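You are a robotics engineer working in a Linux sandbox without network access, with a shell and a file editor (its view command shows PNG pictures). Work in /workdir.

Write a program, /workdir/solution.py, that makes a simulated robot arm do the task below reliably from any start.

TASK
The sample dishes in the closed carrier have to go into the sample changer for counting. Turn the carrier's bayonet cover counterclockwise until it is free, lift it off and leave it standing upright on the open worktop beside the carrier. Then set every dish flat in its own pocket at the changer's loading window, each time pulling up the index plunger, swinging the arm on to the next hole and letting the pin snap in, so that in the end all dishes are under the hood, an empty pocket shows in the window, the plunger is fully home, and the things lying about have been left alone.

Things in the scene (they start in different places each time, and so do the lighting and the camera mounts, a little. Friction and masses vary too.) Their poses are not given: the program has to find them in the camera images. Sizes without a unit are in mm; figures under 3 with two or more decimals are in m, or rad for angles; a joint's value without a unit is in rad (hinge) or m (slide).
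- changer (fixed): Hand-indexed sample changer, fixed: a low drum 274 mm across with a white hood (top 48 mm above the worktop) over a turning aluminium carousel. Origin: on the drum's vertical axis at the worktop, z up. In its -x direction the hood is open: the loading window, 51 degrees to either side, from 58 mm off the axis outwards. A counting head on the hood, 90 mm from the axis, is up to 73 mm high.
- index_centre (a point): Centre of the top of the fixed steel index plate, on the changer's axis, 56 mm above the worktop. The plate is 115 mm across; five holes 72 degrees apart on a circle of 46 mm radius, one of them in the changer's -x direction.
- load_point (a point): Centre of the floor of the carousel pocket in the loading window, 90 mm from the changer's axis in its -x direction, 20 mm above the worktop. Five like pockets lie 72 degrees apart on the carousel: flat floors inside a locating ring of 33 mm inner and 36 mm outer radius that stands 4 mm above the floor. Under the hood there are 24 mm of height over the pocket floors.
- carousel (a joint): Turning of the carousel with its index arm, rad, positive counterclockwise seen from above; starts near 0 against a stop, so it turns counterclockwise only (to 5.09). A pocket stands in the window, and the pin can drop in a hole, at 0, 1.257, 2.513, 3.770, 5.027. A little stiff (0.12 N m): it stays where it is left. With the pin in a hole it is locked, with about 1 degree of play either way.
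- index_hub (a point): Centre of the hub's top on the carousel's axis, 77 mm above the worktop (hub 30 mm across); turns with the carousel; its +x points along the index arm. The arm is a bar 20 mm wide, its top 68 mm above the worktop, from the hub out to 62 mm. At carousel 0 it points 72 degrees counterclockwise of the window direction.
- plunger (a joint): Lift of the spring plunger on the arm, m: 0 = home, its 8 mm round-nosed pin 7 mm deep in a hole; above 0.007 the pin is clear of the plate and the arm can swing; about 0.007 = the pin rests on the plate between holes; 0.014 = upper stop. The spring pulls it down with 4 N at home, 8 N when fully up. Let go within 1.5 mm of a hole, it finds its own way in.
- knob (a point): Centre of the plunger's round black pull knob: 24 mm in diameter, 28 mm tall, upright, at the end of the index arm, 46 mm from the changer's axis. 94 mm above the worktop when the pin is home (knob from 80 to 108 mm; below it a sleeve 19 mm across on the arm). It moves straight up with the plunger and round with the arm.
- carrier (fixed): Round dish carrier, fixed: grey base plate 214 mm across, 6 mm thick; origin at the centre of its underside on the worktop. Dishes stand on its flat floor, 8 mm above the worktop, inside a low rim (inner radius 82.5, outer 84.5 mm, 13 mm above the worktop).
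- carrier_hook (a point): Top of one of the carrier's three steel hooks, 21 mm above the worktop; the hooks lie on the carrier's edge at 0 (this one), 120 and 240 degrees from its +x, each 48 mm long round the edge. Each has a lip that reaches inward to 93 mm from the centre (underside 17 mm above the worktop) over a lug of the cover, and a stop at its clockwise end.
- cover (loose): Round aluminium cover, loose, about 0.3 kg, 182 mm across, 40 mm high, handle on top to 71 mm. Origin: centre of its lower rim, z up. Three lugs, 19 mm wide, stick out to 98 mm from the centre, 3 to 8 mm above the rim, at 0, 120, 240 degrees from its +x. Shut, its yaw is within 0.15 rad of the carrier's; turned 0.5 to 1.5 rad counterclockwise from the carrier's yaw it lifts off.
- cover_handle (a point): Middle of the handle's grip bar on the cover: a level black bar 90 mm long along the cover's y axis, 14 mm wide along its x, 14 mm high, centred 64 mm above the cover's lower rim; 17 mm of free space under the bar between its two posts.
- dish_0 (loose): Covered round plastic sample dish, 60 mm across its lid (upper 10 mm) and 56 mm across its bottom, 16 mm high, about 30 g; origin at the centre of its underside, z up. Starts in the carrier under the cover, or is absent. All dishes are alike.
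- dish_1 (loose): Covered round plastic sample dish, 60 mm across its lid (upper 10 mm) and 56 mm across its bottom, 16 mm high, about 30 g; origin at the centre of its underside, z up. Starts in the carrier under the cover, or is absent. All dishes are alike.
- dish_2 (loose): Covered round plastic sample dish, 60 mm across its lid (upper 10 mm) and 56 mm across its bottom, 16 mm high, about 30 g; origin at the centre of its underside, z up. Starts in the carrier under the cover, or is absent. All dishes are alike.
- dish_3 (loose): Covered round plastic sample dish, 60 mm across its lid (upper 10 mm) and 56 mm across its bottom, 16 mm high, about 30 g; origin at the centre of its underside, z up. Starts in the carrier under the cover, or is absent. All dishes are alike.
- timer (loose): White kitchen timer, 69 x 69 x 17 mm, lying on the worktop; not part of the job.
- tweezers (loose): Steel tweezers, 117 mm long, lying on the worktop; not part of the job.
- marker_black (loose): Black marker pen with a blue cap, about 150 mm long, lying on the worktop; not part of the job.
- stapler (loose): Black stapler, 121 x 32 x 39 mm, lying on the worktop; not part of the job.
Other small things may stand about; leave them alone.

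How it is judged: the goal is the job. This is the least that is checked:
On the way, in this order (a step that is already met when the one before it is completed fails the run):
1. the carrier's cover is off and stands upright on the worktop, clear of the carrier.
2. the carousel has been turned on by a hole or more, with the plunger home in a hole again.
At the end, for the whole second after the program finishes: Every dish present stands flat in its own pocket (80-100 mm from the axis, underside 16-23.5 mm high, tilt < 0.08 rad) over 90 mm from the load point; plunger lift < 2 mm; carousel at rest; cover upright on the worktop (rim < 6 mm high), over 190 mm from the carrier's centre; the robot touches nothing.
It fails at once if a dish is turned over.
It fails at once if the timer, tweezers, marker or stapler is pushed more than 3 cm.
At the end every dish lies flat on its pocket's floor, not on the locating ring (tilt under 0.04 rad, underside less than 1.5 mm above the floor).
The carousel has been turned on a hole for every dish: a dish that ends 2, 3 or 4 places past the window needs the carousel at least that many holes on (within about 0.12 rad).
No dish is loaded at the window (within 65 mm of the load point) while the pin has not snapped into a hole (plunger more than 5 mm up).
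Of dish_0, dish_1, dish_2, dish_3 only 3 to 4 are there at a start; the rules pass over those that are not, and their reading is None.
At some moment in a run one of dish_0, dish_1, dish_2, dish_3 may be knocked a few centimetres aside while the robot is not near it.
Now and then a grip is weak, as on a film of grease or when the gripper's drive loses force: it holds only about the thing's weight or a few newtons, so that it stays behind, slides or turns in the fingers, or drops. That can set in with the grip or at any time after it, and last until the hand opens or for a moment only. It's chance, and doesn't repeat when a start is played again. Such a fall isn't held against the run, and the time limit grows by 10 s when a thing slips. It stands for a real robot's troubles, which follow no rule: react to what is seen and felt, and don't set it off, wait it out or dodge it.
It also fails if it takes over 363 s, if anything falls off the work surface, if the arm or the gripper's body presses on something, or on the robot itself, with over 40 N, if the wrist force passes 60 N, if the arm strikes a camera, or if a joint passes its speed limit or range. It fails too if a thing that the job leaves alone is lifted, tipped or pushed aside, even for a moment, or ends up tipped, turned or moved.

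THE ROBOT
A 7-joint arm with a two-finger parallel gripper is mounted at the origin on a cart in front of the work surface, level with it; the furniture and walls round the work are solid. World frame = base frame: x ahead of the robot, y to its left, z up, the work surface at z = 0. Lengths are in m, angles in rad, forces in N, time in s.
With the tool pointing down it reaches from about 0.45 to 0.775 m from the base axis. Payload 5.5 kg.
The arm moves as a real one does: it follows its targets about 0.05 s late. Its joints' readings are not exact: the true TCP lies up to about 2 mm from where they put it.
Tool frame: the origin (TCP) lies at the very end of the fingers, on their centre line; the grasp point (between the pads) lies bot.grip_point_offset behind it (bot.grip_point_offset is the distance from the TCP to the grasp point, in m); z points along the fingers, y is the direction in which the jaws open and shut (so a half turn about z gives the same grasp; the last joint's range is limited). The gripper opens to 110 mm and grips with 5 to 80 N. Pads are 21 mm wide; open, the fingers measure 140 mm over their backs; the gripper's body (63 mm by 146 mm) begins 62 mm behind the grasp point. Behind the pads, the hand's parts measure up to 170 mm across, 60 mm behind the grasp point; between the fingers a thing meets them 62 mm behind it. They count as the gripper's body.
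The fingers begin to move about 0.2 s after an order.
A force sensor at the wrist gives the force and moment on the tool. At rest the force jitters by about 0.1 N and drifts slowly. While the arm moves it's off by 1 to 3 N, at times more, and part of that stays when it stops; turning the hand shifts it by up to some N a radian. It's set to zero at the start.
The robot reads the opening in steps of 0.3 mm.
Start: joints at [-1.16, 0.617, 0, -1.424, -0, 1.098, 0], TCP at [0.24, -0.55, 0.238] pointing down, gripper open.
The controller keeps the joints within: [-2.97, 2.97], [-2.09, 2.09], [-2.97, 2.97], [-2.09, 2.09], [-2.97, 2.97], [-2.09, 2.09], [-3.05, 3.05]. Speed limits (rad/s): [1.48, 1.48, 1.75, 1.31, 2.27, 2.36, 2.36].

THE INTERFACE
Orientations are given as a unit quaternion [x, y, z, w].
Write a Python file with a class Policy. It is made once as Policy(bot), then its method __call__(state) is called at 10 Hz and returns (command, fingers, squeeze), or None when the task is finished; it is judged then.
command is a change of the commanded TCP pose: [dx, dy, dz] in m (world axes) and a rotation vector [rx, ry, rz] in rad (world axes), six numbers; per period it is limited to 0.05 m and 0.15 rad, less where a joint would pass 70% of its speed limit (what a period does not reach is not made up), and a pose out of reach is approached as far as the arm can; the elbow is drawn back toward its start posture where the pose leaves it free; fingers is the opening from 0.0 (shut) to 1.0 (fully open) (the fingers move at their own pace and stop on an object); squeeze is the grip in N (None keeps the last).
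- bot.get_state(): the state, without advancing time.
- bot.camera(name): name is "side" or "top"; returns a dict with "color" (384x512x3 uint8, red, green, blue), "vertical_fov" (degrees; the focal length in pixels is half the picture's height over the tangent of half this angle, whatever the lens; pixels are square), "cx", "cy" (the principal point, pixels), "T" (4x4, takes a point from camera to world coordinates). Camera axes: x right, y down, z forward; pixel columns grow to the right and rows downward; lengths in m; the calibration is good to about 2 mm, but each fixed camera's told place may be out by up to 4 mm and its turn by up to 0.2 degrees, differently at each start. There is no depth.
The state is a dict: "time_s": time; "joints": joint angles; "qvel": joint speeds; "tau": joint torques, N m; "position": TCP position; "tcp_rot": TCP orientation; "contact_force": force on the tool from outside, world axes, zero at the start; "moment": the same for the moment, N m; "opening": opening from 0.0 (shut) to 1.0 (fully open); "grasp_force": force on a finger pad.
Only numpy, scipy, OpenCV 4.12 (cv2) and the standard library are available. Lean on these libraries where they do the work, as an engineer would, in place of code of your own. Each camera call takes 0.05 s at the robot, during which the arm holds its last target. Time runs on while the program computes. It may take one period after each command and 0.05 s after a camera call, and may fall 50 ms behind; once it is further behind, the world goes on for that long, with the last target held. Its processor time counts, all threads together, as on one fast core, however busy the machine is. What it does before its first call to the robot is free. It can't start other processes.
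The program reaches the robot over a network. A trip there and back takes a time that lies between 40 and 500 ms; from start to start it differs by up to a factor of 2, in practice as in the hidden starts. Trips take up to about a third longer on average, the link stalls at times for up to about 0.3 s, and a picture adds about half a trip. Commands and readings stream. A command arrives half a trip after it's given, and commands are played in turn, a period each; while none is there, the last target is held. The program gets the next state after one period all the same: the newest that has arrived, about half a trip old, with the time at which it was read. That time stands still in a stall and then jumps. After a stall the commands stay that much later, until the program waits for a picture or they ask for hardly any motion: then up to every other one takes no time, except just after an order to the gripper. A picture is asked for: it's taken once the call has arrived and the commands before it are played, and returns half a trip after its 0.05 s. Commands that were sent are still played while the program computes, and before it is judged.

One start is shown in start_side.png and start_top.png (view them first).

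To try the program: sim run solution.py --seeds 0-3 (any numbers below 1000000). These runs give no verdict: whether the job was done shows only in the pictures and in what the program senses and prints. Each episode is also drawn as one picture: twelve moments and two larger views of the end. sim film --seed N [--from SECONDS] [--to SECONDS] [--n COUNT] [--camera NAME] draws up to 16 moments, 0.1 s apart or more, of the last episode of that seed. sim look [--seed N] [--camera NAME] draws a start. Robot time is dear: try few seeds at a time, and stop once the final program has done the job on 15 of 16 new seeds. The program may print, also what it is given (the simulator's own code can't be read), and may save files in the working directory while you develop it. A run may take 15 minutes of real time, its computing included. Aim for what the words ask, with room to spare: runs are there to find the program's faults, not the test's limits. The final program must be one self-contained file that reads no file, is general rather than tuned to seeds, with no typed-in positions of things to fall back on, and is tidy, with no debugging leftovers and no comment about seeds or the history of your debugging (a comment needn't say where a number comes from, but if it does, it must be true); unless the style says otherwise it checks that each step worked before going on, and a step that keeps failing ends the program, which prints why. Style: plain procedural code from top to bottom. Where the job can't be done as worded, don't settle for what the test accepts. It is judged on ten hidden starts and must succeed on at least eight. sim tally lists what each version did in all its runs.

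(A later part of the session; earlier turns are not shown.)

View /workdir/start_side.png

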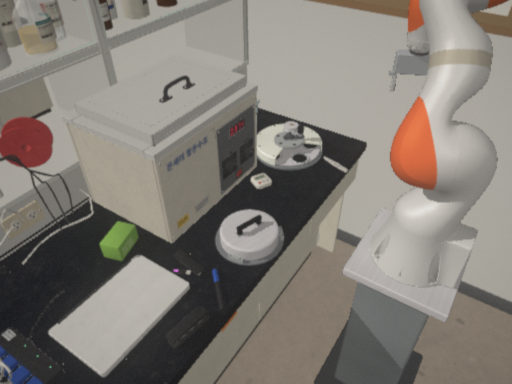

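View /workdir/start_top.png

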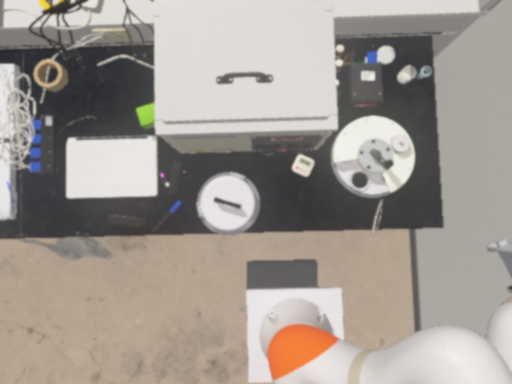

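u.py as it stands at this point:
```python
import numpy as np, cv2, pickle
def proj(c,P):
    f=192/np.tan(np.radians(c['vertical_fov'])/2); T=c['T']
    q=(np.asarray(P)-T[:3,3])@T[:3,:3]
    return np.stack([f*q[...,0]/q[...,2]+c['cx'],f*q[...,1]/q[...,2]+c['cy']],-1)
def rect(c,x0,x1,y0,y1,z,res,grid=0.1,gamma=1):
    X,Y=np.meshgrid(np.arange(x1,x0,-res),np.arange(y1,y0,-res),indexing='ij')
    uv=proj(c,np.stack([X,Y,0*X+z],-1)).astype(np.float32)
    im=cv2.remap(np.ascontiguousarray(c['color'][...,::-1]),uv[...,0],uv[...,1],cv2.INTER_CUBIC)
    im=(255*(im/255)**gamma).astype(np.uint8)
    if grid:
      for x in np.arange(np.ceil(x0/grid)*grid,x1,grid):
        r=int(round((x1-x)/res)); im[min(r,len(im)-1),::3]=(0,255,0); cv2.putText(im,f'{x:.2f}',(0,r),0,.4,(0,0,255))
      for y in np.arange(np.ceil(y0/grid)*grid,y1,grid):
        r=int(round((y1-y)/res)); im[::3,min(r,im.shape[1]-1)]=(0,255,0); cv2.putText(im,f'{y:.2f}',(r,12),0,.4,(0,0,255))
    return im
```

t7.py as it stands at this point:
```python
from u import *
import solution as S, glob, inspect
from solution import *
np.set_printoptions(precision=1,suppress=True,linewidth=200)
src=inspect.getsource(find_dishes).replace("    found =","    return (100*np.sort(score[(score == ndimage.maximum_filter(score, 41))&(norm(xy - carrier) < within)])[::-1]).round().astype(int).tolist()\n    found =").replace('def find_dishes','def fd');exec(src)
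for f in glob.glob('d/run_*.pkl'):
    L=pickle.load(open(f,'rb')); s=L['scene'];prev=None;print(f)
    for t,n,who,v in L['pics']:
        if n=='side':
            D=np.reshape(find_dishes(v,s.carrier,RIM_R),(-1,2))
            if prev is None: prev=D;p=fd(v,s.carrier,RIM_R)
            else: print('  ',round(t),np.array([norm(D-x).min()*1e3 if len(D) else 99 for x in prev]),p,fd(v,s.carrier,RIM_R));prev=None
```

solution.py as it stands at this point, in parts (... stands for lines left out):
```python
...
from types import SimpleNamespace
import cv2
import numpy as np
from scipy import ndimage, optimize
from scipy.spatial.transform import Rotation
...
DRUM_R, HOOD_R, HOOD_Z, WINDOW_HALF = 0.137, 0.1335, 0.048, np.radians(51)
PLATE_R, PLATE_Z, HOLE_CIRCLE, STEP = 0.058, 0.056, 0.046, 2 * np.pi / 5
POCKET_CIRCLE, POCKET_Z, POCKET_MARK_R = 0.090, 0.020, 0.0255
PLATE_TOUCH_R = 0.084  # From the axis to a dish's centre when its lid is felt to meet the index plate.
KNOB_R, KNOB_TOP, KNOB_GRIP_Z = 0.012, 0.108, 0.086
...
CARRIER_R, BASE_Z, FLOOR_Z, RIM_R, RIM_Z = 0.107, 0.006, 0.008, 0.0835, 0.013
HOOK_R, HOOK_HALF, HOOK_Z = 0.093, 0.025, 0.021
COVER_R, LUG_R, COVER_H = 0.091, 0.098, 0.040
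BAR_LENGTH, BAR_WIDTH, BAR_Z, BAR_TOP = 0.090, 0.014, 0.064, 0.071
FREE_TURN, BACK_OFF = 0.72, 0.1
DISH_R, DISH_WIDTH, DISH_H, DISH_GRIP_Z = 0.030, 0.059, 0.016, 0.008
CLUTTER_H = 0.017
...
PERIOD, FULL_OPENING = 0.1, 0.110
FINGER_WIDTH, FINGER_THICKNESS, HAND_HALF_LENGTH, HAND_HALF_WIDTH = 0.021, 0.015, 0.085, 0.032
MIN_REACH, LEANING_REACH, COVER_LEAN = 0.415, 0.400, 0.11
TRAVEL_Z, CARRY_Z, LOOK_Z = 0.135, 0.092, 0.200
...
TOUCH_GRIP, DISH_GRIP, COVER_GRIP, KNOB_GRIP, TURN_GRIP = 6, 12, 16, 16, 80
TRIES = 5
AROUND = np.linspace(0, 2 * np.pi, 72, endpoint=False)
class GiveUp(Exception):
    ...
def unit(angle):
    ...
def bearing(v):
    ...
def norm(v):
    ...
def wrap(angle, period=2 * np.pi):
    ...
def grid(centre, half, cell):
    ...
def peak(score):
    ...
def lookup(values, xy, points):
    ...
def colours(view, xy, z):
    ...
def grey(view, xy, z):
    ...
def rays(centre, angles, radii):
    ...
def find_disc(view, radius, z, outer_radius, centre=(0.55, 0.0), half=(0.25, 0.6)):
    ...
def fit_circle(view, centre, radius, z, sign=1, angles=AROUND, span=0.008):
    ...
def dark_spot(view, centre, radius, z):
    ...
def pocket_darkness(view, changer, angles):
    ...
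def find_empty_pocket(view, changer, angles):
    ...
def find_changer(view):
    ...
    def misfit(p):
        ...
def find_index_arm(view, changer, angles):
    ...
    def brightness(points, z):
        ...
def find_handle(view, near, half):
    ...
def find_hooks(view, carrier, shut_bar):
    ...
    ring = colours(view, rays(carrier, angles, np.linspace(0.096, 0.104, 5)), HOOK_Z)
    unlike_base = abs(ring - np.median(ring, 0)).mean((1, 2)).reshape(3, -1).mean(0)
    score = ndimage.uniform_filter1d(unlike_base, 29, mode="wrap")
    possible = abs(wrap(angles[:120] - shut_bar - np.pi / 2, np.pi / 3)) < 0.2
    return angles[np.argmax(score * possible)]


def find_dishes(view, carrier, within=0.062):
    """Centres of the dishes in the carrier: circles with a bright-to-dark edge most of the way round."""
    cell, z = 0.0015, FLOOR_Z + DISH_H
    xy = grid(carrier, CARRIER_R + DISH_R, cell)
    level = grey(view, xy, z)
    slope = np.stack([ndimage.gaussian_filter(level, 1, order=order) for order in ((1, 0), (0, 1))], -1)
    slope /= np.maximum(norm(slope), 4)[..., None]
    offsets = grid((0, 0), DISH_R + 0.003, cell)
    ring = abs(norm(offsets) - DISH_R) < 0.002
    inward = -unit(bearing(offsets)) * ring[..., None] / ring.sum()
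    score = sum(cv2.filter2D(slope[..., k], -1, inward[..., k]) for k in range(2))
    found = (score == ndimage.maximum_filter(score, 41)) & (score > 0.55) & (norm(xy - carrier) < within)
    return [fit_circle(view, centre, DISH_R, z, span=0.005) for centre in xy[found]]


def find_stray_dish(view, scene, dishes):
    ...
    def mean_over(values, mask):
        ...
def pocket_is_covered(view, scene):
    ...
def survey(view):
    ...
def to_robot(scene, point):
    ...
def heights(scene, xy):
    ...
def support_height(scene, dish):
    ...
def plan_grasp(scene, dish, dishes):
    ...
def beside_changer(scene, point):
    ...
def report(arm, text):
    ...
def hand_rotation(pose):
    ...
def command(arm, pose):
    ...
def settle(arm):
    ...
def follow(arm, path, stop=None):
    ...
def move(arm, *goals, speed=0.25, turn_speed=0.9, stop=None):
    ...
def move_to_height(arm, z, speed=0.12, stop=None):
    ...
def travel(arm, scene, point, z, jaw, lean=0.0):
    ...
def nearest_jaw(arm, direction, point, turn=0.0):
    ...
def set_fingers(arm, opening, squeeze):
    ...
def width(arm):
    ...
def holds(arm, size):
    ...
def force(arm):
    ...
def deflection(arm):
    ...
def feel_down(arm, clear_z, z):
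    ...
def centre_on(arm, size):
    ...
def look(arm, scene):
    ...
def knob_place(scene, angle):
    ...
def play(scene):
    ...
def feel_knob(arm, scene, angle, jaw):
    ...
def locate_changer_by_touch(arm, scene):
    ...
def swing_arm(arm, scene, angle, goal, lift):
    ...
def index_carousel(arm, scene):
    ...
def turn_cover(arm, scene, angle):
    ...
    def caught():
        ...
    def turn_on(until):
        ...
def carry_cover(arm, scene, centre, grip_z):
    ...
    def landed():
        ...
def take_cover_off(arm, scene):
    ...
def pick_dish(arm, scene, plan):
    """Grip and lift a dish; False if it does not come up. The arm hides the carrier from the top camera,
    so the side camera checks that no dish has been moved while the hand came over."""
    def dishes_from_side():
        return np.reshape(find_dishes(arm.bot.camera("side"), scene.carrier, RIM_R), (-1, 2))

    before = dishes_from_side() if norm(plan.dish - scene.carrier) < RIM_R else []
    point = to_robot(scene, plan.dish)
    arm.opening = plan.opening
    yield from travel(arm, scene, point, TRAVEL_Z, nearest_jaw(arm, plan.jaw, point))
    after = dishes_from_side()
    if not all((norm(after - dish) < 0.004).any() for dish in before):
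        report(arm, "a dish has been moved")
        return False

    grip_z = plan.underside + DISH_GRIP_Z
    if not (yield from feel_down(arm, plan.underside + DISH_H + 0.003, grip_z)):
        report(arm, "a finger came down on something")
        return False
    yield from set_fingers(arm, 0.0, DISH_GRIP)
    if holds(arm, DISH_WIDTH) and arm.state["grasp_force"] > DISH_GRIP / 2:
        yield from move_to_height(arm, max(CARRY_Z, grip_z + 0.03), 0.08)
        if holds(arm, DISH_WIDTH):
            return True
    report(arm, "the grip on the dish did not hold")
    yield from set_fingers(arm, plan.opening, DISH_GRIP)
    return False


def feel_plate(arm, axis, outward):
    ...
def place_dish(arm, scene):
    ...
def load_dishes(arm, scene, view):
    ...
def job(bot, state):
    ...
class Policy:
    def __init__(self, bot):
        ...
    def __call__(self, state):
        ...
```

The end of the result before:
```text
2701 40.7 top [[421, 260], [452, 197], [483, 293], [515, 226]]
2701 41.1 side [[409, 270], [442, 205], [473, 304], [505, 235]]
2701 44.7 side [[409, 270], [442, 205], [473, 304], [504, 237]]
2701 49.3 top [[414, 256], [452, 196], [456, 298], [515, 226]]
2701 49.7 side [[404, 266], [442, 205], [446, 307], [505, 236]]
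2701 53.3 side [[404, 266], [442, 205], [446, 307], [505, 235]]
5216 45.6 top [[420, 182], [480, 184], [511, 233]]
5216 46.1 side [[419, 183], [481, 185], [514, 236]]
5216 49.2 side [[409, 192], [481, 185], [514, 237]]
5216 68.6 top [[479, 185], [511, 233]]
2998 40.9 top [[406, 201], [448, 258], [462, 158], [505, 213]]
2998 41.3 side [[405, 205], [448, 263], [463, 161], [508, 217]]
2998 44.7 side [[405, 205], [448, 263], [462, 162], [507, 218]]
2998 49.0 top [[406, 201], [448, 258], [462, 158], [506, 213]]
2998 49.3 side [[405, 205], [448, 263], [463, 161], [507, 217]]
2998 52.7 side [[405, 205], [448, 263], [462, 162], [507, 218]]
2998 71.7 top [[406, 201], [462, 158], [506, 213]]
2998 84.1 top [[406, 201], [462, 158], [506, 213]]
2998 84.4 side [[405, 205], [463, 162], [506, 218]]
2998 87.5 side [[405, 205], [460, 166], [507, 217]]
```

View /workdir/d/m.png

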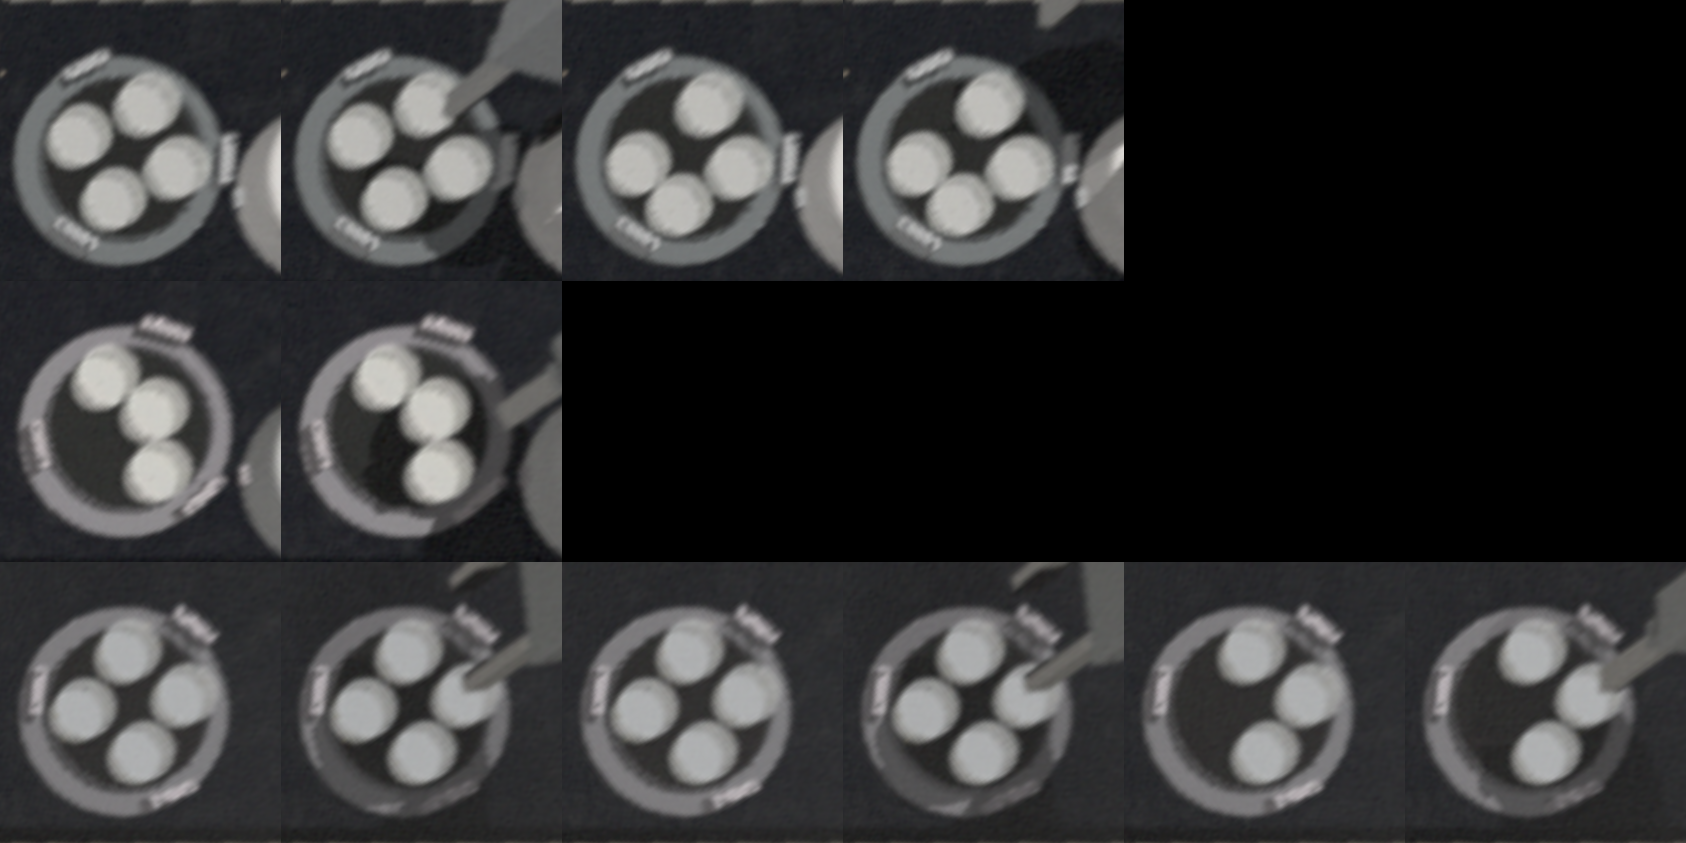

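```bash
cd /workdir; python3 - <<'E'
s=open('solution.py').read()
def rep(a,b):
    global s
    assert s.count(a)==1,a
    s=s.replace(a,b)
rep('''def find_dishes(view, carrier, within=0.062):
    """Centres of the dishes in the carrier: circles with a bright-to-dark edge most of the way round."""''','''def spot_dishes(view, carrier, within):
    """Rough centres of the dishes near the carrier's: circles with a bright-to-dark edge most of the way round."""''')
rep('''    found = (score == ndimage.maximum_filter(score, 41)) & (score > 0.55) & (norm(xy - carrier) < within)
    return [fit_circle(view, centre, DISH_R, z, span=0.005) for centre in xy[found]]
''','''    return xy[(score == ndimage.maximum_filter(score, 41)) & (score > 0.65) & (norm(xy - carrier) < within)]


def find_dishes(view, carrier):
    """Centres of the dishes inside the carrier's rim."""
    return [fit_circle(view, centre, DISH_R, FLOOR_Z + DISH_H, span=0.005)
            for centre in spot_dishes(view, carrier, RIM_R - DISH_R + 0.008)]
''')
rep('''    def dishes_from_side():
        return np.reshape(find_dishes(arm.bot.camera("side"), scene.carrier, RIM_R), (-1, 2))

    before = dishes_from_side() if norm(plan.dish - scene.carrier) < RIM_R else []
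''','''    in_carrier = norm(plan.dish - scene.carrier) < RIM_R
    before = spot_dishes(arm.bot.camera("side"), scene.carrier, RIM_R) if in_carrier else []
''')
rep("after = dishes_from_side()",'after = spot_dishes(arm.bot.camera("side"), scene.carrier, RIM_R)')
rep("(norm(after - dish) < 0.004)","(norm(after - dish) < 0.005)")
open('solution.py','w').write(s)
E
cat > t7.py <<'E'
from u import *
import glob
from solution import *
np.set_printoptions(precision=1,suppress=True,linewidth=200)
for f in glob.glob('d/run_*.pkl'):
    L=pickle.load(open(f,'rb')); s=L['scene'];prev=None;o=[]
    for t,n,who,v in L['pics']:
        if n=='top' and t>40: T=find_dishes(v,s.carrier); dv=[norm(a-b)*1e3 for a,b in zip(T,spot_dishes(v,s.carrier,.0615))]
        if n=='side':
            D=spot_dishes(v,s.carrier,RIM_R)
            if prev is None: prev=D
            else: o.append((len(prev)-len(T),round(float(max([norm(D-x).min()*1e3 if len(D) else 99 for x in prev])),1),round(float(max(dv)),1)));prev=None
    print(o)
E
python3 t7.py; cat solution.py
```

```text
[(0, 1.5, 1.2), (0, 0.0, 2.4), (0, 1.5, 2.6), (0, 0.0, 3.9), (0, 0.0, 0.9)]
[(0, 0.0, 4.5), (0, 0.0, 4.5), (0, 0.0, 4.4), (0, 0.0, 4.4), (0, 0.0, 4.5), (0, 0.0, 4.3)]
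[(0, 10.1, 4.9), (0, 0.0, 4.5), (0, 2.1, 2.9)]
[(0, 3.0, 4.6), (0, 0.0, 4.5), (0, 1.5, 4.3), (0, 0.0, 4.3), (0, 0.0, 4.2), (0, 1.5, 3.1)]
[(0, 0.0, 1.4), (0, 0.0, 1.4), (0, 0.0, 0.4)]
[(0, 2.1, 4.2), (0, 2.1, 4.3), (0, 10.1, 3.3), (0, 0.0, 3.1), (0, 1.5, 3.1), (0, 1.5, 3.2)]
[(0, 0.0, 1.1), (0, 0.0, 1.1), (0, 0.0, 1.2), (0, 0.0, 1.3)]
"""Open the dish carrier and load its dishes into the hand-indexed sample changer.

The job is a generator that yields one command per control period. Things are found in the
top camera's picture; what the camera's calibration is out by is measured by touch, on the
plunger knob and on the cover's handle. Lengths are in m, angles in rad, forces in N.

A hand pose is [x, y, z, jaw, lean]: the TCP, the bearing along which the jaws move, and a
tilt about that axis which carries the wrist toward the bearing jaw - 90 degrees.
"""
from types import SimpleNamespace

import cv2
import numpy as np
from scipy import ndimage, optimize
from scipy.spatial.transform import Rotation

# Changer
DRUM_R, HOOD_R, HOOD_Z, WINDOW_HALF = 0.137, 0.1335, 0.048, np.radians(51)
PLATE_R, PLATE_Z, HOLE_CIRCLE, STEP = 0.058, 0.056, 0.046, 2 * np.pi / 5
POCKET_CIRCLE, POCKET_Z, POCKET_MARK_R = 0.090, 0.020, 0.0255
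PLATE_TOUCH_R = 0.084  # From the axis to a dish's centre when its lid is felt to meet the index plate.
KNOB_R, KNOB_TOP, KNOB_GRIP_Z = 0.012, 0.108, 0.086

# Carrier, cover and dishes
CARRIER_R, BASE_Z, FLOOR_Z, RIM_R, RIM_Z = 0.107, 0.006, 0.008, 0.0835, 0.013
HOOK_R, HOOK_HALF, HOOK_Z = 0.093, 0.025, 0.021
COVER_R, LUG_R, COVER_H = 0.091, 0.098, 0.040
BAR_LENGTH, BAR_WIDTH, BAR_Z, BAR_TOP = 0.090, 0.014, 0.064, 0.071
FREE_TURN, BACK_OFF = 0.72, 0.1
DISH_R, DISH_WIDTH, DISH_H, DISH_GRIP_Z = 0.030, 0.059, 0.016, 0.008
CLUTTER_H = 0.017

# Robot
PERIOD, FULL_OPENING = 0.1, 0.110
FINGER_WIDTH, FINGER_THICKNESS, HAND_HALF_LENGTH, HAND_HALF_WIDTH = 0.021, 0.015, 0.085, 0.032
MIN_REACH, LEANING_REACH, COVER_LEAN = 0.415, 0.400, 0.11
TRAVEL_Z, CARRY_Z, LOOK_Z = 0.135, 0.092, 0.200

# Carrying grips are light, so that a thing slides in the fingers before the wrist is overloaded.
TOUCH_GRIP, DISH_GRIP, COVER_GRIP, KNOB_GRIP, TURN_GRIP = 6, 12, 16, 16, 80
TRIES = 5

AROUND = np.linspace(0, 2 * np.pi, 72, endpoint=False)


class GiveUp(Exception):
    """A step keeps failing, or cannot be done."""


# ---------------------------------------------------------------- plane geometry

def unit(angle):
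    return np.stack([np.cos(angle), np.sin(angle)], -1)


def bearing(v):
    return np.arctan2(v[..., 1], v[..., 0])


def norm(v):
    return np.linalg.norm(v, axis=-1)


def wrap(angle, period=2 * np.pi):
    return (angle + period / 2) % period - period / 2


def grid(centre, half, cell):
    """Points [i along x, j along y, 2] of a regular grid about a centre."""
    counts = np.round(np.broadcast_to(half, 2) / cell)
    axes = [c + cell * np.arange(-n, n + 1) for c, n in zip(centre, counts)]
    return np.stack(np.meshgrid(*axes, indexing="ij"), -1)


def peak(score):
    return np.unravel_index(score.argmax(), score.shape)


def lookup(values, xy, points):
    """Values of a map over the grid xy at the given points."""
    index = (points - xy[0, 0]) / (xy[1, 0, 0] - xy[0, 0, 0])
    return ndimage.map_coordinates(values, np.moveaxis(index, -1, 0), order=0, mode="nearest")


# ---------------------------------------------------------------- reading pictures

def colours(view, xy, z):
    """Colours seen at a 2-D array of points on the level z."""
    world = np.dstack([xy, np.full(xy.shape[:2], z)])
    local = (world - view["T"][:3, 3]) @ view["T"][:3, :3]
    focal = len(view["color"]) / 2 / np.tan(np.radians(view["vertical_fov"]) / 2)
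    pixels = focal * local[..., :2] / local[..., 2:] + [view["cx"], view["cy"]]
    return cv2.remap(view["color"].astype(np.float32), pixels.astype(np.float32), None, cv2.INTER_CUBIC)


def grey(view, xy, z):
    return colours(view, xy, z).mean(-1)


def rays(centre, angles, radii):
    return centre + unit(angles)[:, None] * radii[None, :, None]


def find_disc(view, radius, z, outer_radius, centre=(0.55, 0.0), half=(0.25, 0.6)):
    """Rough centre of a large bright disc; by default all that the arm can reach is searched."""
    cell = 0.004
    xy = grid(centre, np.add(half, outer_radius + 0.02), cell)
    r = norm(grid((0, 0), outer_radius + 0.02, cell))
    inside = (r > radius - 0.035) & (r < radius - 0.008)
    outside = (r > outer_radius + 0.006) & (r < outer_radius + 0.02)
    score = cv2.filter2D(grey(view, xy, z), -1, inside / inside.sum() - outside / outside.sum())
    score *= (abs(xy - centre) < half).all(-1)
    if score.max() < 40:
        raise GiveUp(f"nothing round of {2000 * radius:.0f} mm is to be seen")
    return xy[peak(score)]


def fit_circle(view, centre, radius, z, sign=1, angles=AROUND, span=0.008):
    """Exact centre of a circular edge; sign 1: bright inside, -1: dark inside, 0: either."""
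    radii = radius + np.arange(-span, span, 0.00025)
    for _ in range(2):
        points = rays(centre, angles, radii)
        slope = ndimage.gaussian_filter1d(grey(view, points, z), 5, axis=1, order=1, mode="nearest")
        strength = -sign * slope if sign else abs(slope)
        edge = points[np.arange(len(angles)), strength.argmax(1)]
        centre = optimize.least_squares(lambda c: 1000 * (norm(edge - c) - radius), centre, loss="cauchy").x
    return centre


def dark_spot(view, centre, radius, z):
    """Centroid of a small dark spot."""
    xy = grid(centre, radius, 0.0005)
    level = grey(view, xy, z)
    inside = norm(xy - centre) < radius
    weight = inside * np.clip((level[inside].min() + np.percentile(level[inside], 85)) / 2 - level, 1e-6, None)
    return np.average(xy.reshape(-1, 2), 0, weight.ravel())


def pocket_darkness(view, changer, angles):
    """Brightness of the middle of a pocket at each bearing, as a share of the hood's."""
    hood = np.median(grey(view, rays(changer, AROUND, np.array([0.11, 0.12])), HOOD_Z))
    patch = rays(np.zeros(2), AROUND[::6], np.array([0.008, 0.014, 0.02])).reshape(-1, 2)
    points = (changer + POCKET_CIRCLE * unit(angles))[:, None] + patch
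    return grey(view, points, POCKET_Z).mean(1) / hood


def find_empty_pocket(view, changer, angles):
    """Centre of the dark floor of an empty pocket at one of the bearings, or None."""
    darkness = pocket_darkness(view, changer, angles)
    if darkness.min() > 0.55:
        return None
    guess = changer + POCKET_CIRCLE * unit(angles[darkness.argmin()])
    return fit_circle(view, guess, POCKET_MARK_R, POCKET_Z, sign=-1)


def find_changer(view):
    """The changer's axis and the bearing of its window, from the pocket and the four open holes."""
    centre = find_disc(view, DRUM_R, HOOD_Z, DRUM_R)
    pocket = find_empty_pocket(view, centre, AROUND)
    if pocket is None:
        raise GiveUp("no empty pocket shows in the changer's window")
    far_side = np.cos(AROUND - bearing(centre - view["T"][:2, 3])) > -0.1
    hooded = abs(wrap(AROUND - bearing(pocket - centre))) > WINDOW_HALF + 0.15
    centre = fit_circle(view, centre, HOOD_R, HOOD_Z, angles=AROUND[far_side & hooded], span=0.012)
    window = bearing(pocket - centre)
    places = STEP * np.array([0, 2, 3, 4])
    holes = centre + HOLE_CIRCLE * unit(window + places)
    for radius in (0.009, 0.007):
        holes = np.array([dark_spot(view, hole, radius, PLATE_Z) for hole in holes])

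    def misfit(p):
        return 1000 * np.r_[(p[:2] + HOLE_CIRCLE * unit(p[2] + places) - holes).ravel(),
                            p[:2] + POCKET_CIRCLE * unit(p[2]) - pocket]

    fit = optimize.least_squares(misfit, [*centre, window], loss="cauchy")
    if np.median(abs(fit.fun)) > 1:
        raise GiveUp("the index plate's holes cannot be made out")
    return fit.x[:2], fit.x[2]


def find_index_arm(view, changer, angles):
    """Bearing of the index arm to a few degrees, from its dark bar and its black knob."""
    def brightness(points, z):
        return np.log(grey(view, points, z)).mean(1)

    along, across = unit(angles)[:, None], unit(angles + np.pi / 2)[:, None]
    bar = changer + np.linspace(0.02, PLATE_R, 12)[:, None] * along
    knob = changer + HOLE_CIRCLE * along
    score = brightness(knob + 0.017 * unit(AROUND), 0.097) - brightness(knob + 0.009 * unit(AROUND), 0.097)
    for side in (across, -across):
        score += 0.7 * (brightness(bar + 0.014 * side, 0.064) - brightness(bar + 0.007 * side, 0.064))
    return angles[score.argmax()]


def find_handle(view, near, half):
    """Centre of the cover's handle and the bearing of its bar."""
    centre = find_disc(view, COVER_R, COVER_H, CARRIER_R, near, half)
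    xy = grid(centre, 0.068, 0.001)
    level = grey(view, xy, BAR_TOP + BASE_Z)
    inside = norm(xy - centre) < 0.068
    labels, _ = ndimage.label(inside & (level < 0.6 * level[inside].min() + 0.4 * np.median(level)))
    bar = xy[labels == np.bincount(labels[labels > 0]).argmax()]
    along = np.linalg.eigh(np.cov(bar.T))[1][:, 1]
    ends = np.percentile((bar - bar.mean(0)) @ along, [1, 99])
    if abs(np.ptp(ends) - BAR_LENGTH) > 0.02:
        raise GiveUp("the cover's handle cannot be made out")
    return bar.mean(0) + ends.mean() * along, bearing(along)


def find_hooks(view, carrier, shut_bar):
    """Bearing of one of the carrier's hooks; one of them lies nearly square to the shut cover's bar."""
    angles = np.radians(np.arange(360))
    ring = colours(view, rays(carrier, angles, np.linspace(0.096, 0.104, 5)), HOOK_Z)
    unlike_base = abs(ring - np.median(ring, 0)).mean((1, 2)).reshape(3, -1).mean(0)
    score = ndimage.uniform_filter1d(unlike_base, 29, mode="wrap")
    possible = abs(wrap(angles[:120] - shut_bar - np.pi / 2, np.pi / 3)) < 0.2
    return angles[np.argmax(score * possible)]


def spot_dishes(view, carrier, within):
    """Rough centres of the dishes near the carrier's: circles with a bright-to-dark edge most of the way round."""
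    cell, z = 0.0015, FLOOR_Z + DISH_H
    xy = grid(carrier, CARRIER_R + DISH_R, cell)
    level = grey(view, xy, z)
    slope = np.stack([ndimage.gaussian_filter(level, 1, order=order) for order in ((1, 0), (0, 1))], -1)
    slope /= np.maximum(norm(slope), 4)[..., None]
    offsets = grid((0, 0), DISH_R + 0.003, cell)
    ring = abs(norm(offsets) - DISH_R) < 0.002
    inward = -unit(bearing(offsets)) * ring[..., None] / ring.sum()
    score = sum(cv2.filter2D(slope[..., k], -1, inward[..., k]) for k in range(2))
    return xy[(score == ndimage.maximum_filter(score, 41)) & (score > 0.65) & (norm(xy - carrier) < within)]


def find_dishes(view, carrier):
    """Centres of the dishes inside the carrier's rim."""
    return [fit_circle(view, centre, DISH_R, FLOOR_Z + DISH_H, span=0.005)
            for centre in spot_dishes(view, carrier, RIM_R - DISH_R + 0.008)]


def find_stray_dish(view, scene, dishes):
    """A dish that has left the carrier: a plain bright disc where the reference picture showed something else."""
    if pocket_is_covered(view, scene):
        return scene.pocket
    cell, z, xy = 0.002, POCKET_Z + DISH_H, scene.xy
    now, before = (ndimage.gaussian_filter(colours(v, xy, z), (0.7, 0.7, 0)) for v in (view, scene.reference))
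    changed = np.clip(abs(now - before).max(-1) / 10, 0, 1) * (now.mean(-1) > 90)
    rough = np.clip(ndimage.gaussian_gradient_magnitude(now.mean(-1), 0.7) / 8, 0, 1)
    r = norm(grid((0, 0), DISH_R + 0.014, cell))

    def mean_over(values, mask):
        return cv2.filter2D(values, -1, mask / mask.sum())

    score = (mean_over(changed, r < DISH_R) - 1.5 * mean_over(rough, r < DISH_R - 0.005)
             - 0.5 * mean_over(changed, (r > DISH_R + 0.006) & (r < DISH_R + 0.014)))
    score[(xy[..., 0] < scene.front) | (xy[..., 1] < scene.changer[1] - DRUM_R)] = 0
    for dish in dishes:
        score[norm(xy - dish) < 0.01] = 0
    if score.max() < 0.1:
        return None
    dish, eye = xy[peak(score)], view["T"][:3, 3]
    top = support_height(scene, dish) + DISH_H
    dish = eye[:2] + (dish - eye[:2]) * (eye[2] - top) / (eye[2] - z)
    return fit_circle(view, dish, DISH_R, top, sign=0, span=0.006)


def pocket_is_covered(view, scene):
    """Whether none of the dark floor of the pocket in the window shows any more."""
    points = rays(scene.pocket, AROUND, np.linspace(0, POCKET_MARK_R - 0.004, 8))
    return (grey(view, points, POCKET_Z) - grey(scene.reference, points, POCKET_Z)).min() > 30


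# ---------------------------------------------------------------- the scene

def survey(view):
    """Everything that can be measured at the start, in the camera's coordinates."""
    changer, window = find_changer(view)
    carrier = fit_circle(view, find_disc(view, CARRIER_R, BASE_Z, CARRIER_R), CARRIER_R, BASE_Z)
    _, shut_bar = find_handle(view, carrier, 0.01)

    cell = 0.002
    xy = grid((carrier + changer) / 2, (0.25, 0.48), cell)
    level = grey(view, xy, 0.004)
    edges = cv2.Canny(np.clip(level, 0, 255).astype(np.uint8), 30, 45, L2gradient=True) > 0
    darkening = -ndimage.gaussian_filter1d(level, 2, axis=0, order=1)
    x, y = xy[..., 0], xy[..., 1]
    front = np.median(x[:, 0][(darkening * (x < carrier[0])).argmax(0)])
    behind = edges & (x > carrier[0]) & (norm(xy - carrier) > CARRIER_R + 0.015)
    wall = np.median(x[:, 0][behind.argmax(0)][abs(y[0] - carrier[1]) < 0.08])

    edges &= x > front + 0.012
    room = ndimage.distance_transform_edt(~edges) * cell
    overhang = np.clip(front + COVER_R - x, 0, None)
    from_carrier = norm(xy - carrier)
    allowed = ((level < 110) & (overhang < 0.04) & (norm(xy) > LEANING_REACH) & (x < wall)
               & (from_carrier > CARRIER_R + LUG_R + 0.005) & (from_carrier < 0.36))
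    merit = np.minimum(room, LUG_R + 0.01) - 0.3 * overhang - 0.02 * from_carrier
    best = peak(np.where(allowed, merit, -1))
    if not allowed[best] or room[best] < COVER_R + 0.004:
        raise GiveUp("there is no room for the cover beside the carrier")

    # The bar is to point roughly outward, with the lugs in the clear whichever way round the cover is.
    bars = bearing(xy[best]) + np.linspace(-0.5, 0.5, 21)
    lugs = bars[:, None] + np.pi / 2 + np.add.outer(np.arange(6) * np.pi / 3, [-0.1, 0.1]).ravel()
    spot_bar = bars[lookup(room, xy, xy[best] + LUG_R * unit(lugs)).min(1).argmax()]

    labels, _ = ndimage.label((room > 0.003) & (x > front))
    return SimpleNamespace(
        changer=changer, window=window, carrier=carrier, shut_bar=shut_bar, cover_spot=xy[best], spot_bar=spot_bar,
        front=front, wall=wall, xy=xy, clutter=(labels != labels[best]) & (x > front + 0.012),
        changer_error=np.zeros(2), carrier_error=np.zeros(2),
        cover=carrier, bar=shut_bar, hook=None, pocket=None, reference=view, loaded=0)


def to_robot(scene, point):
    """Where the arm has to go for a point seen by the camera."""
< truncated lines 323-521 >
...-- the knob

def knob_place(scene, angle):
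    return scene.changer + scene.changer_error + HOLE_CIRCLE * unit(angle)


def play(scene):
    """How far the pocket last seen in the window is turned past the window's middle."""
    return wrap(bearing(scene.pocket - scene.changer) - scene.window)


def feel_knob(arm, scene, angle, jaw):
    """From above the knob, take hold of it and correct the camera's error along the jaws."""
    yield from move(arm, np.r_[knob_place(scene, angle), KNOB_GRIP_Z, jaw, 0], speed=0.1)
    if not (yield from centre_on(arm, 2 * KNOB_R)):
        return False
    scene.changer_error = arm.pose[:2] - scene.changer - HOLE_CIRCLE * unit(angle)
    return True


def locate_changer_by_touch(arm, scene):
    angle = scene.window + STEP
    knob = knob_place(scene, angle)
    arm.opening = 0.06
    yield from travel(arm, scene, knob, TRAVEL_Z, nearest_jaw(arm, angle, knob))
    for direction in (angle, angle + np.pi / 2):
        for _ in range(TRIES):
            felt = yield from feel_knob(arm, scene, angle, nearest_jaw(arm, direction, knob))
            yield from set_fingers(arm, 0.06, TOUCH_GRIP)
            if felt:
                break
        else:
            raise GiveUp("the knob is not where the camera shows it")
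    scene.carrier_error = scene.changer_error.copy()
    yield from move_to_height(arm, TRAVEL_Z)


def swing_arm(arm, scene, angle, goal, lift):
    """Pull the plunger up, swing it on to the goal and let go. The jaws lie along the index arm, so a
    carousel that jams only pulls the knob out of them."""
    knob = knob_place(scene, angle)
    jaw = nearest_jaw(arm, angle, knob, goal - angle)
    arm.opening = 0.05
    yield from travel(arm, scene, knob, TRAVEL_Z, jaw)
    yield from settle(arm)
    idle = force(arm)
    if (yield from feel_knob(arm, scene, angle, jaw)):
        arm.squeeze = KNOB_GRIP
        yield from follow(arm, [arm.pose] * 3)
        yield from move_to_height(arm, KNOB_GRIP_Z + lift, speed=0.02)
        yield from settle(arm)
        if idle[2] - force(arm)[2] > 12:
            yield from move_to_height(arm, arm.pose[2] - 0.001)
            yield from settle(arm)
        pull = idle[2] - force(arm)[2]
        if pull > 6:
            periods = int(abs(goal - angle) / 0.045) + 6
            turns = (goal - angle) * (1 - np.cos(np.linspace(0, np.pi, periods))) / 2
            path = [np.r_[knob_place(scene, angle + turn), arm.pose[2], jaw + turn, 0] for turn in turns]
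            yield from follow(arm, path, lambda: norm(force(arm) - idle) > 25 or width(arm) < 1.5 * KNOB_R)
            yield from settle(arm)
            if holds(arm, 2 * KNOB_R):
                scene.changer_error += 1.2 * (deflection(arm) @ unit(goal)) * unit(goal)
        else:
            report(arm, f"the plunger did not come up with the hand (pull {pull:.1f} N)")
    yield from set_fingers(arm, 0.05, KNOB_GRIP)


def index_carousel(arm, scene):
    """Turn the carousel on by one hole; returns the picture that shows the next pocket in the window."""
    start = scene.window + (scene.loaded + 1) * STEP
    goal, angle = start + STEP, start + play(scene)
    for _ in range(TRIES):
        yield from swing_arm(arm, scene, angle, goal, lift=0.011 if angle < start + 0.12 else 0.004)
        view = yield from look(arm, scene)
        angle = find_index_arm(view, scene.changer, np.arange(start, goal + 0.2, 0.01))
        if angle > goal - 0.4:
            pocket = find_empty_pocket(view, scene.changer, scene.window + np.arange(-0.55, 0.3, 0.05))
            if pocket is None:
                raise GiveUp("the pocket that came into the window is not empty")
            scene.pocket = pocket
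            if abs(play(scene)) < 0.024:  # Nearer than this the pin finds its own way in.
                report(arm, f"carousel turned on, {np.degrees(play(scene)):+.1f} degrees from the hole's middle")
                return view
            angle = goal + play(scene)
        report(arm, f"the index arm is {np.degrees(goal - angle):.0f} degrees short of the hole")
    raise GiveUp("the carousel cannot be turned on to the next hole")


# ---------------------------------------------------------------- the cover

def turn_cover(arm, scene, angle):
    """Turn the gripped cover on by at least an angle. Its bayonet catches in places, so the turn ends
    where it runs free. The hand gives way sideways as it turns, and so finds the cover's axis.
    Returns the axis, or None if the cover did not follow."""
    first = arm.pose.copy()
    yield from set_fingers(arm, 0.0, TURN_GRIP)
    yield from move_to_height(arm, arm.pose[2] + 0.0012)
    yield from settle(arm)
    idle = arm.state["moment"][2]

    def caught():
        return abs(arm.state["moment"][2] - idle) > 0.4

    def turn_on(until):
        while not until() and width(arm) < 0.024 and arm.pose[3] < first[3] + angle + 0.5:
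            yield from command(arm, arm.pose + np.r_[0.2 * deflection(arm), 0, 0.025, 0])
        yield from settle(arm)

    yield from turn_on(lambda: arm.pose[3] > first[3] + angle + BACK_OFF)
    yield from turn_on(lambda: not caught())
    yield from move(arm, arm.pose - [0, 0, 0, BACK_OFF, 0])
    for _ in range(2):
        yield from settle(arm)
        yield from command(arm, arm.pose + np.r_[deflection(arm), 0, 0, 0])
    if caught() or not holds(arm, BAR_WIDTH):
        report(arm, "the cover did not turn with the hand")
        return None
    if arm.pose[3] > first[3] + 0.5:
        jaws = unit(np.array([first[3], arm.pose[3]]))
        axis = np.linalg.solve(jaws, [jaws[0] @ first[:2], jaws[1] @ arm.pose[:2]])
        scene.carrier_error = axis - scene.carrier
    return to_robot(scene, scene.carrier)


def carry_cover(arm, scene, centre, grip_z):
    """Lift the gripped cover clear of the hooks and dishes and stand it on its spot."""
    yield from set_fingers(arm, 0.0, COVER_GRIP)
    off_centre = (arm.pose[:2] - centre) @ unit(arm.pose[3] - np.pi / 2)
    idle = force(arm)
    lifted = yield from move_to_height(arm, grip_z + 0.036, 0.03, lambda: norm(force(arm) - idle) > 28)
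    yield from settle(arm)
    if not (lifted and holds(arm, BAR_WIDTH)):
        return
    spot = to_robot(scene, scene.cover_spot)
    goal = np.r_[spot + off_centre * unit(scene.spot_bar), arm.pose[2], scene.spot_bar + np.pi / 2, arm.pose[4]]
    if not (yield from move(arm, goal, speed=0.15, stop=lambda: not holds(arm, BAR_WIDTH))):
        return
    yield from settle(arm)
    hanging = force(arm)[2]

    def landed():
        return force(arm)[2] > hanging + 2 or not holds(arm, BAR_WIDTH)

    yield from move_to_height(arm, grip_z + 0.014, 0.04, landed)
    yield from move_to_height(arm, grip_z + 0.001, 0.01, landed)
    yield from settle(arm)
    while not landed() and arm.pose[2] > grip_z - 0.009:
        yield from command(arm, arm.pose - [0, 0, 0.0004, 0, 0])
        yield from settle(arm)


def take_cover_off(arm, scene):
    """Returns the picture that shows the cover standing on its spot."""
    grip_z = BAR_Z - arm.bot.grip_point_offset
    for attempt in range(TRIES):
        seated = norm(scene.cover - scene.carrier) < 0.008
        turned = wrap(scene.bar - scene.shut_bar - 0.5, np.pi) + 0.5
        turn = max(FREE_TURN - turned, 0.05) if seated and turned < FREE_TURN + 0.3 else 0.0
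        on_carrier = norm(scene.cover - scene.carrier) < CARRIER_R + COVER_R
        centre = to_robot(scene, scene.carrier if seated else scene.cover)

        # The hand leans so that at the cover's spot the wrist is further out than the fingers.
        final_jaw = scene.spot_bar + np.pi / 2
        jaw = final_jaw - turn + wrap(scene.bar + np.pi / 2 + turn - final_jaw, np.pi)
        arm.opening = 0.05
        yield from travel(arm, scene, centre, TRAVEL_Z, jaw, COVER_LEAN)
        z = grip_z + BASE_Z * on_carrier
        if attempt == 0:
            yield from move_to_height(arm, z, 0.08)
        elif not (yield from feel_down(arm, COVER_H + FLOOR_Z + DISH_H + 0.005, z)):
            yield from move_to_height(arm, arm.pose[2] + grip_z - COVER_H)  # It lies on top of something.
        yield from centre_on(arm, BAR_WIDTH)
        if turn:
            centre = yield from turn_cover(arm, scene, turn)
        if centre is not None:
            yield from carry_cover(arm, scene, centre, grip_z)
        yield from set_fingers(arm, max(0.05, width(arm) + 0.015), COVER_GRIP)

        view = yield from look(arm, scene)
        half_way = (scene.cover_spot - scene.carrier) / 2
        scene.cover, scene.bar = find_handle(view, scene.carrier + half_way, abs(half_way) + 0.05)
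        miss = norm(scene.cover - scene.cover_spot)
        if miss < 0.01:
            report(arm, f"cover set down, {1000 * miss:.0f} mm from its spot")
            return view
        report(arm, f"the cover is {1000 * miss:.0f} mm from its spot")
    raise GiveUp("the cover cannot be taken off and set down")


# ---------------------------------------------------------------- the dishes

def pick_dish(arm, scene, plan):
    """Grip and lift a dish; False if it does not come up. The arm hides the carrier from the top camera,
    so the side camera checks that no dish has been moved while the hand came over."""
    in_carrier = norm(plan.dish - scene.carrier) < RIM_R
    before = spot_dishes(arm.bot.camera("side"), scene.carrier, RIM_R) if in_carrier else []
    point = to_robot(scene, plan.dish)
    arm.opening = plan.opening
    yield from travel(arm, scene, point, TRAVEL_Z, nearest_jaw(arm, plan.jaw, point))
    after = spot_dishes(arm.bot.camera("side"), scene.carrier, RIM_R)
    if not all((norm(after - dish) < 0.005).any() for dish in before):
        report(arm, "a dish has been moved")
        return False

    grip_z = plan.underside + DISH_GRIP_Z
    if not (yield from feel_down(arm, plan.underside + DISH_H + 0.003, grip_z)):
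        report(arm, "a finger came down on something")
        return False
    yield from set_fingers(arm, 0.0, DISH_GRIP)
    if holds(arm, DISH_WIDTH) and arm.state["grasp_force"] > DISH_GRIP / 2:
        yield from move_to_height(arm, max(CARRY_Z, grip_z + 0.03), 0.08)
        if holds(arm, DISH_WIDTH):
            return True
    report(arm, "the grip on the dish did not hold")
    yield from set_fingers(arm, plan.opening, DISH_GRIP)
    return False


def feel_plate(arm, axis, outward):
    """Step the gripped dish inward until it presses on the index plate.
    Returns the hand's distance from the axis, and whether the plate was felt."""
    radius, push = PLATE_TOUCH_R + 0.0095, 0.0
    while push < 0.00035 and radius > PLATE_TOUCH_R - 0.008 and holds(arm, DISH_WIDTH):
        radius -= 0.0015 if push < 0.00012 else 0.0007
        yield from command(arm, np.r_[axis + radius * outward, arm.pose[2:]])
        yield from settle(arm)
        push = deflection(arm) @ outward
    return radius + push, push >= 0.00035


def place_dish(arm, scene):
    """Set the gripped dish into the pocket. A dish rolls a few millimetres along the pads as they shut,
    so on the way down it is touched to the index plate. True if all went as it should."""
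    axis = scene.changer + scene.changer_error
    angle = bearing(scene.pocket - scene.changer)
    point = axis + (POCKET_CIRCLE + 0.005) * unit(angle)
    yield from travel(arm, scene, point, arm.pose[2], nearest_jaw(arm, angle + np.pi / 2, point))
    idle = force(arm)
    yield from move_to_height(arm, PLATE_Z - DISH_H + DISH_GRIP_Z, 0.04,
                              lambda: norm(force(arm) - idle) > 15 or not holds(arm, DISH_WIDTH))
    radius, felt = yield from feel_plate(arm, axis, unit(angle))
    if not holds(arm, DISH_WIDTH):
        report(arm, "the dish was lost on the way")
        return False
    yield from move(arm, np.r_[axis + (radius + POCKET_CIRCLE - PLATE_TOUCH_R) * unit(angle), arm.pose[2:]])
    yield from move_to_height(arm, POCKET_Z + DISH_GRIP_Z + 0.003, 0.025)
    yield from move_to_height(arm, POCKET_Z + DISH_GRIP_Z, 0.008)
    yield from settle(arm)
    well_set = felt and holds(arm, DISH_WIDTH)
    report(arm, f"dish set down, {1000 * (PLATE_TOUCH_R - radius):+.1f} mm along the pads" if well_set
           else "the dish slipped while it was set down")
    yield from set_fingers(arm, 2 * DISH_R + 0.016, DISH_GRIP)
    return well_set


def load_dishes(arm, scene, view):
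    scene.hook = find_hooks(view, scene.carrier, scene.shut_bar)
    scene.pocket = find_empty_pocket(view, scene.changer, np.array([scene.window]))
    # Feeling the knob may have turned the carousel within its play.
    scene.changer_error -= HOLE_CIRCLE * play(scene) * unit(scene.window + STEP + np.pi / 2)
    total, attempts = 3, 0
    while True:
        dishes = find_dishes(view, scene.carrier)
        total = max(total, scene.loaded + len(dishes))
        if scene.loaded == total:
            return
        if scene.loaded + len(dishes) == total:
            scene.reference, candidates = view, dishes
        else:
            candidates = [find_stray_dish(view, scene, dishes)]
            if candidates[0] is None:
                raise GiveUp("a dish is missing")
            report(arm, f"a dish lies astray at {candidates[0].round(3)}")

        attempts += 1
        if attempts > TRIES:
            raise GiveUp("a dish cannot be got into its pocket")
        plan = max((plan_grasp(scene, dish, dishes) for dish in candidates), key=lambda plan: plan.merit)
        if plan.clearance < 0.001 or norm(plan.dish) < MIN_REACH:
            raise GiveUp("the fingers cannot get at a dish")
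        placed = (yield from pick_dish(arm, scene, plan)) and (yield from place_dish(arm, scene))
        view = yield from look(arm, scene)
        if placed and pocket_is_covered(view, scene):
            view = yield from index_carousel(arm, scene)
            scene.loaded, scene.reference, attempts = scene.loaded + 1, view, 0


# ---------------------------------------------------------------- the job

def job(bot, state):
    rotation = Rotation.from_quat(state["tcp_rot"])
    pose = np.r_[state["position"], bearing(rotation.apply([0, 1, 0])), 0]
    arm = SimpleNamespace(bot=bot, state=state, pose=pose, rotation=rotation,
                          opening=FULL_OPENING, squeeze=TOUCH_GRIP)
    try:
        scene = survey(bot.camera("top"))
        yield from locate_changer_by_touch(arm, scene)
        view = yield from take_cover_off(arm, scene)
        yield from load_dishes(arm, scene, view)
        report(arm, f"done: {scene.loaded} dishes are under the hood")
    except GiveUp as reason:
        report(arm, f"stopped: {reason}")


class Policy:
    def __init__(self, bot):
        self.bot, self.steps = bot, None

    def __call__(self, state):
        try:
            if self.steps is None:
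                self.steps = job(self.bot, state)
                return next(self.steps)
            return self.steps.send(state)
        except StopIteration:
            return None
```

```bash
cd /workdir; python3 - <<'E'
s=open('solution.py').read()
def rep(a,b):
    global s
    assert s.count(a)==1,a
    s=s.replace(a,b)
rep('''    return xy[(score == ndimage.maximum_filter(score, 41)) & (score > 0.65) & (norm(xy - carrier) < within)]
''','''    peaks = xy[(score == ndimage.maximum_filter(score, 41)) & (score > 0.65)]
    weight = np.clip(score - 0.4, 0, None).ravel()
    points = xy.reshape(-1, 2)
    centres = np.reshape([np.average(points, 0, weight * (norm(points - p) < 0.018)) for p in peaks], (-1, 2))
    return centres[norm(centres - carrier) < within]
''')
rep('''    """Rough centres of the dishes near the carrier's: circles with a bright-to-dark edge most of the way round."""''','''    """Rough centres of the dishes on the carrier: circles with a bright-to-dark edge most of the way round."""''')
rep('''at one of the bearings, or None."""''','''at one of the bearings."""''')
rep('''    if darkness.min() > 0.55:
        return None
''','''    if darkness.min() > 0.55:
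        raise GiveUp("no empty pocket shows in the changer's window")
''')
rep('''    if pocket is None:
        raise GiveUp("no empty pocket shows in the changer's window")
''','')
rep('''            pocket = find_empty_pocket(view, scene.changer, scene.window + np.arange(-0.55, 0.3, 0.05))
            if pocket is None:
                raise GiveUp("the pocket that came into the window is not empty")
            scene.pocket = pocket
''','''            scene.pocket = find_empty_pocket(view, scene.changer, scene.window + np.arange(-0.55, 0.3, 0.05))
''')
rep("first[3] + angle + 0.5:","first[3] + angle + 0.6:")
rep('''def pick_dish(arm, scene, plan):
    """Grip and lift a dish; False if it does not come up. The arm hides the carrier from the top camera,
    so the side camera checks that no dish has been moved while the hand came over."""
    in_carrier = norm(plan.dish - scene.carrier) < RIM_R
    before = spot_dishes(arm.bot.camera("side"), scene.carrier, RIM_R) if in_carrier else []
''','''def pick_dish(arm, scene, plan, watch):
    """Grip and lift a dish; False if it does not come up. The arm hides the carrier from the top camera,
    so it is the side camera that can watch for a dish being moved while the hand comes over."""
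    before = spot_dishes(arm.bot.camera("side"), scene.carrier, RIM_R) if watch else []
''')
rep('''        placed = (yield from pick_dish(arm, scene, plan)) and''','''        watch = candidates is dishes and attempts <= 2  # An alarm that keeps coming is the hand's own shadow.
        placed = (yield from pick_dish(arm, scene, plan, watch)) and''')
rep("FREE_TURN, BACK_OFF = 0.72, 0.1\n","FREE_TURN, BACK_OFF = 0.72, 0.1  # Turn that frees any shut cover, and the way back out of a catch.\n")
rep('''def load_dishes(arm, scene, view):
''','''def load_dishes(arm, scene, view):
    """Load and index until every dish is under the hood, deciding each round from a fresh picture."""
''')
rep("total, attempts = 3, 0","total, attempts = FEWEST_DISHES, 0")
rep("CLUTTER_H = 0.017","FEWEST_DISHES = 3\nCLUTTER_H = 0.017  # Height assumed for anything else that lies on the worktop.")
open('solution.py','w').write(s)
E
python3 t7.py; sim run solution.py --seeds 100-103
```

```text
[(0, 2.0, 1.3), (0, 0.5, 1.8), (0, 0.3, 2.0), (0, 0.2, 1.5), (0, 0.1, 1.0)]
[(0, 1.0, 2.9), (0, 1.1, 2.9), (0, 0.1, 2.9), (0, 1.0, 2.8), (0, 0.1, 3.4), (0, 0.9, 3.2)]
[(0, 1.6, 1.8), (0, 0.6, 2.2), (0, 1.0, 1.8)]
[(0, 2.9, 3.3), (0, 0.1, 3.0), (0, 1.3, 2.9), (0, 0.0, 3.4), (0, 0.5, 3.5), (0, 1.0, 3.4)]
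[(0, 2.9, 1.7), (0, 0.5, 1.7), (0, 0.9, 2.1)]
[(0, 3.2, 2.2), (0, 3.3, 2.3), (0, 5.2, 2.9), (0, 0.1, 2.8), (0, 1.9, 2.9), (0, 1.2, 3.1)]
[(0, 0.2, 1.9), (0, 0.4, 1.6), (0, 0.2, 1.1), (0, 0.0, 0.9)]
seed 100: ran (223.02 s)
  peaks (forces smoothed over 0.04 s; joint_speed as a share of its limit): {'wrist_N': 26.11, 'joint_speed': 0.53}
  printed:
     27.3 s  the cover did not turn with the hand
     32.9 s  the cover is 215 mm from its spot
     52.1 s  the cover did not turn with the hand
     57.8 s  the cover is 215 mm from its spot
     90.7 s  cover set down, 2 mm from its spot
    115.5 s  dish set down, -1.0 mm along the pads
    132.7 s  carousel turned on, -0.6 degrees from the hole's middle
    159.4 s  dish set down, +3.1 mm along the pads
    177.4 s  carousel turned on, -0.1 degrees from the hole's middle
    203.3 s  dish set down, +1.9 mm along the pads
    221.2 s  carousel turned on, -0.5 degrees from the hole's middle
    221.2 s  done: 3 dishes are under the hood
seed 101: ran (244.73 s, 0.05 s of it while the program computed)
  peaks (forces smoothed over 0.04 s; joint_speed as a share of its limit): {'wrist_N': 23.21, 'joint_speed': 0.64}
  printed:
     39.5 s  cover set down, 1 mm from its spot
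     50.7 s  the grip on the dish did not hold
     82.8 s  the dish slipped while it was set down
     86.6 s  a dish lies astray at [ 0.512 -0.271]
    105.2 s  dish set down, +0.4 mm along the pads
    121.0 s  carousel turned on, -0.6 degrees from the hole's middle
    143.7 s  dish set down, -1.9 mm along the pads
    163.0 s  carousel turned on, -0.2 degrees from the hole's middle
    185.8 s  dish set down, +0.3 mm along the pads
    203.3 s  carousel turned on, -0.2 degrees from the hole's middle
    227.1 s  dish set down, +1.0 mm along the pads
    243.1 s  carousel turned on, -0.1 degrees from the hole's middle
    243.1 s  done: 4 dishes are under the hood
seed 102: ran (196.38 s, 0.05 s of it while the program computed)
  peaks (forces smoothed over 0.04 s; joint_speed as a share of its limit): {'wrist_N': 16.11, 'joint_speed': 0.5}
  printed:
     28.0 s  the cover did not turn with the hand
     33.6 s  the cover is 216 mm from its spot
     67.3 s  cover set down, 2 mm from its spot
     92.0 s  dish set down, +0.5 mm along the pads
    109.2 s  carousel turned on, -0.4 degrees from the hole's middle
    133.6 s  dish set down, -0.5 mm along the pads
    151.4 s  carousel turned on, -0.2 degrees from the hole's middle
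    176.2 s  dish set down, -0.4 mm along the pads
    194.6 s  carousel turned on, -0.2 degrees from the hole's middle
    194.6 s  done: 3 dishes are under the hood
seed 103: ran (284.97 s, 0.11 s of it while the program computed)
  peaks (forces smoothed over 0.04 s; joint_speed as a share of its limit): {'wrist_N': 21.33, 'joint_speed': 0.59}
  printed:
     28.2 s  the cover did not turn with the hand
     33.7 s  the cover is 303 mm from its spot
     53.4 s  the cover did not turn with the hand
     58.9 s  the cover is 303 mm from its spot
     93.5 s  cover set down, 4 mm from its spot
    105.1 s  the grip on the dish did not hold
    138.4 s  dish set down, +5.6 mm along the pads
    155.4 s  carousel turned on, -0.1 degrees from the hole's middle
    180.4 s  dish set down, +2.4 mm along the pads
    198.1 s  carousel turned on, +0.0 degrees from the hole's middle
    223.2 s  dish set down, +1.0 mm along the pads
    240.6 s  carousel turned on, -0.4 degrees from the hole's middle
    265.4 s  dish set down, +0.5 mm along the pads
    283.2 s  carousel turned on, +0.1 degrees from the hole's middle
    283.2 s  done: 4 dishes are under the hood
seed 100 drawn, picture: /workdir/pics/film_31_100.png
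seed 101 drawn, picture: /workdir/pics/film_31_101.png
seed 102 drawn, picture: /workdir/pics/film_31_102.png
seed 103 drawn, picture: /workdir/pics/film_31_103.png
4 run
```

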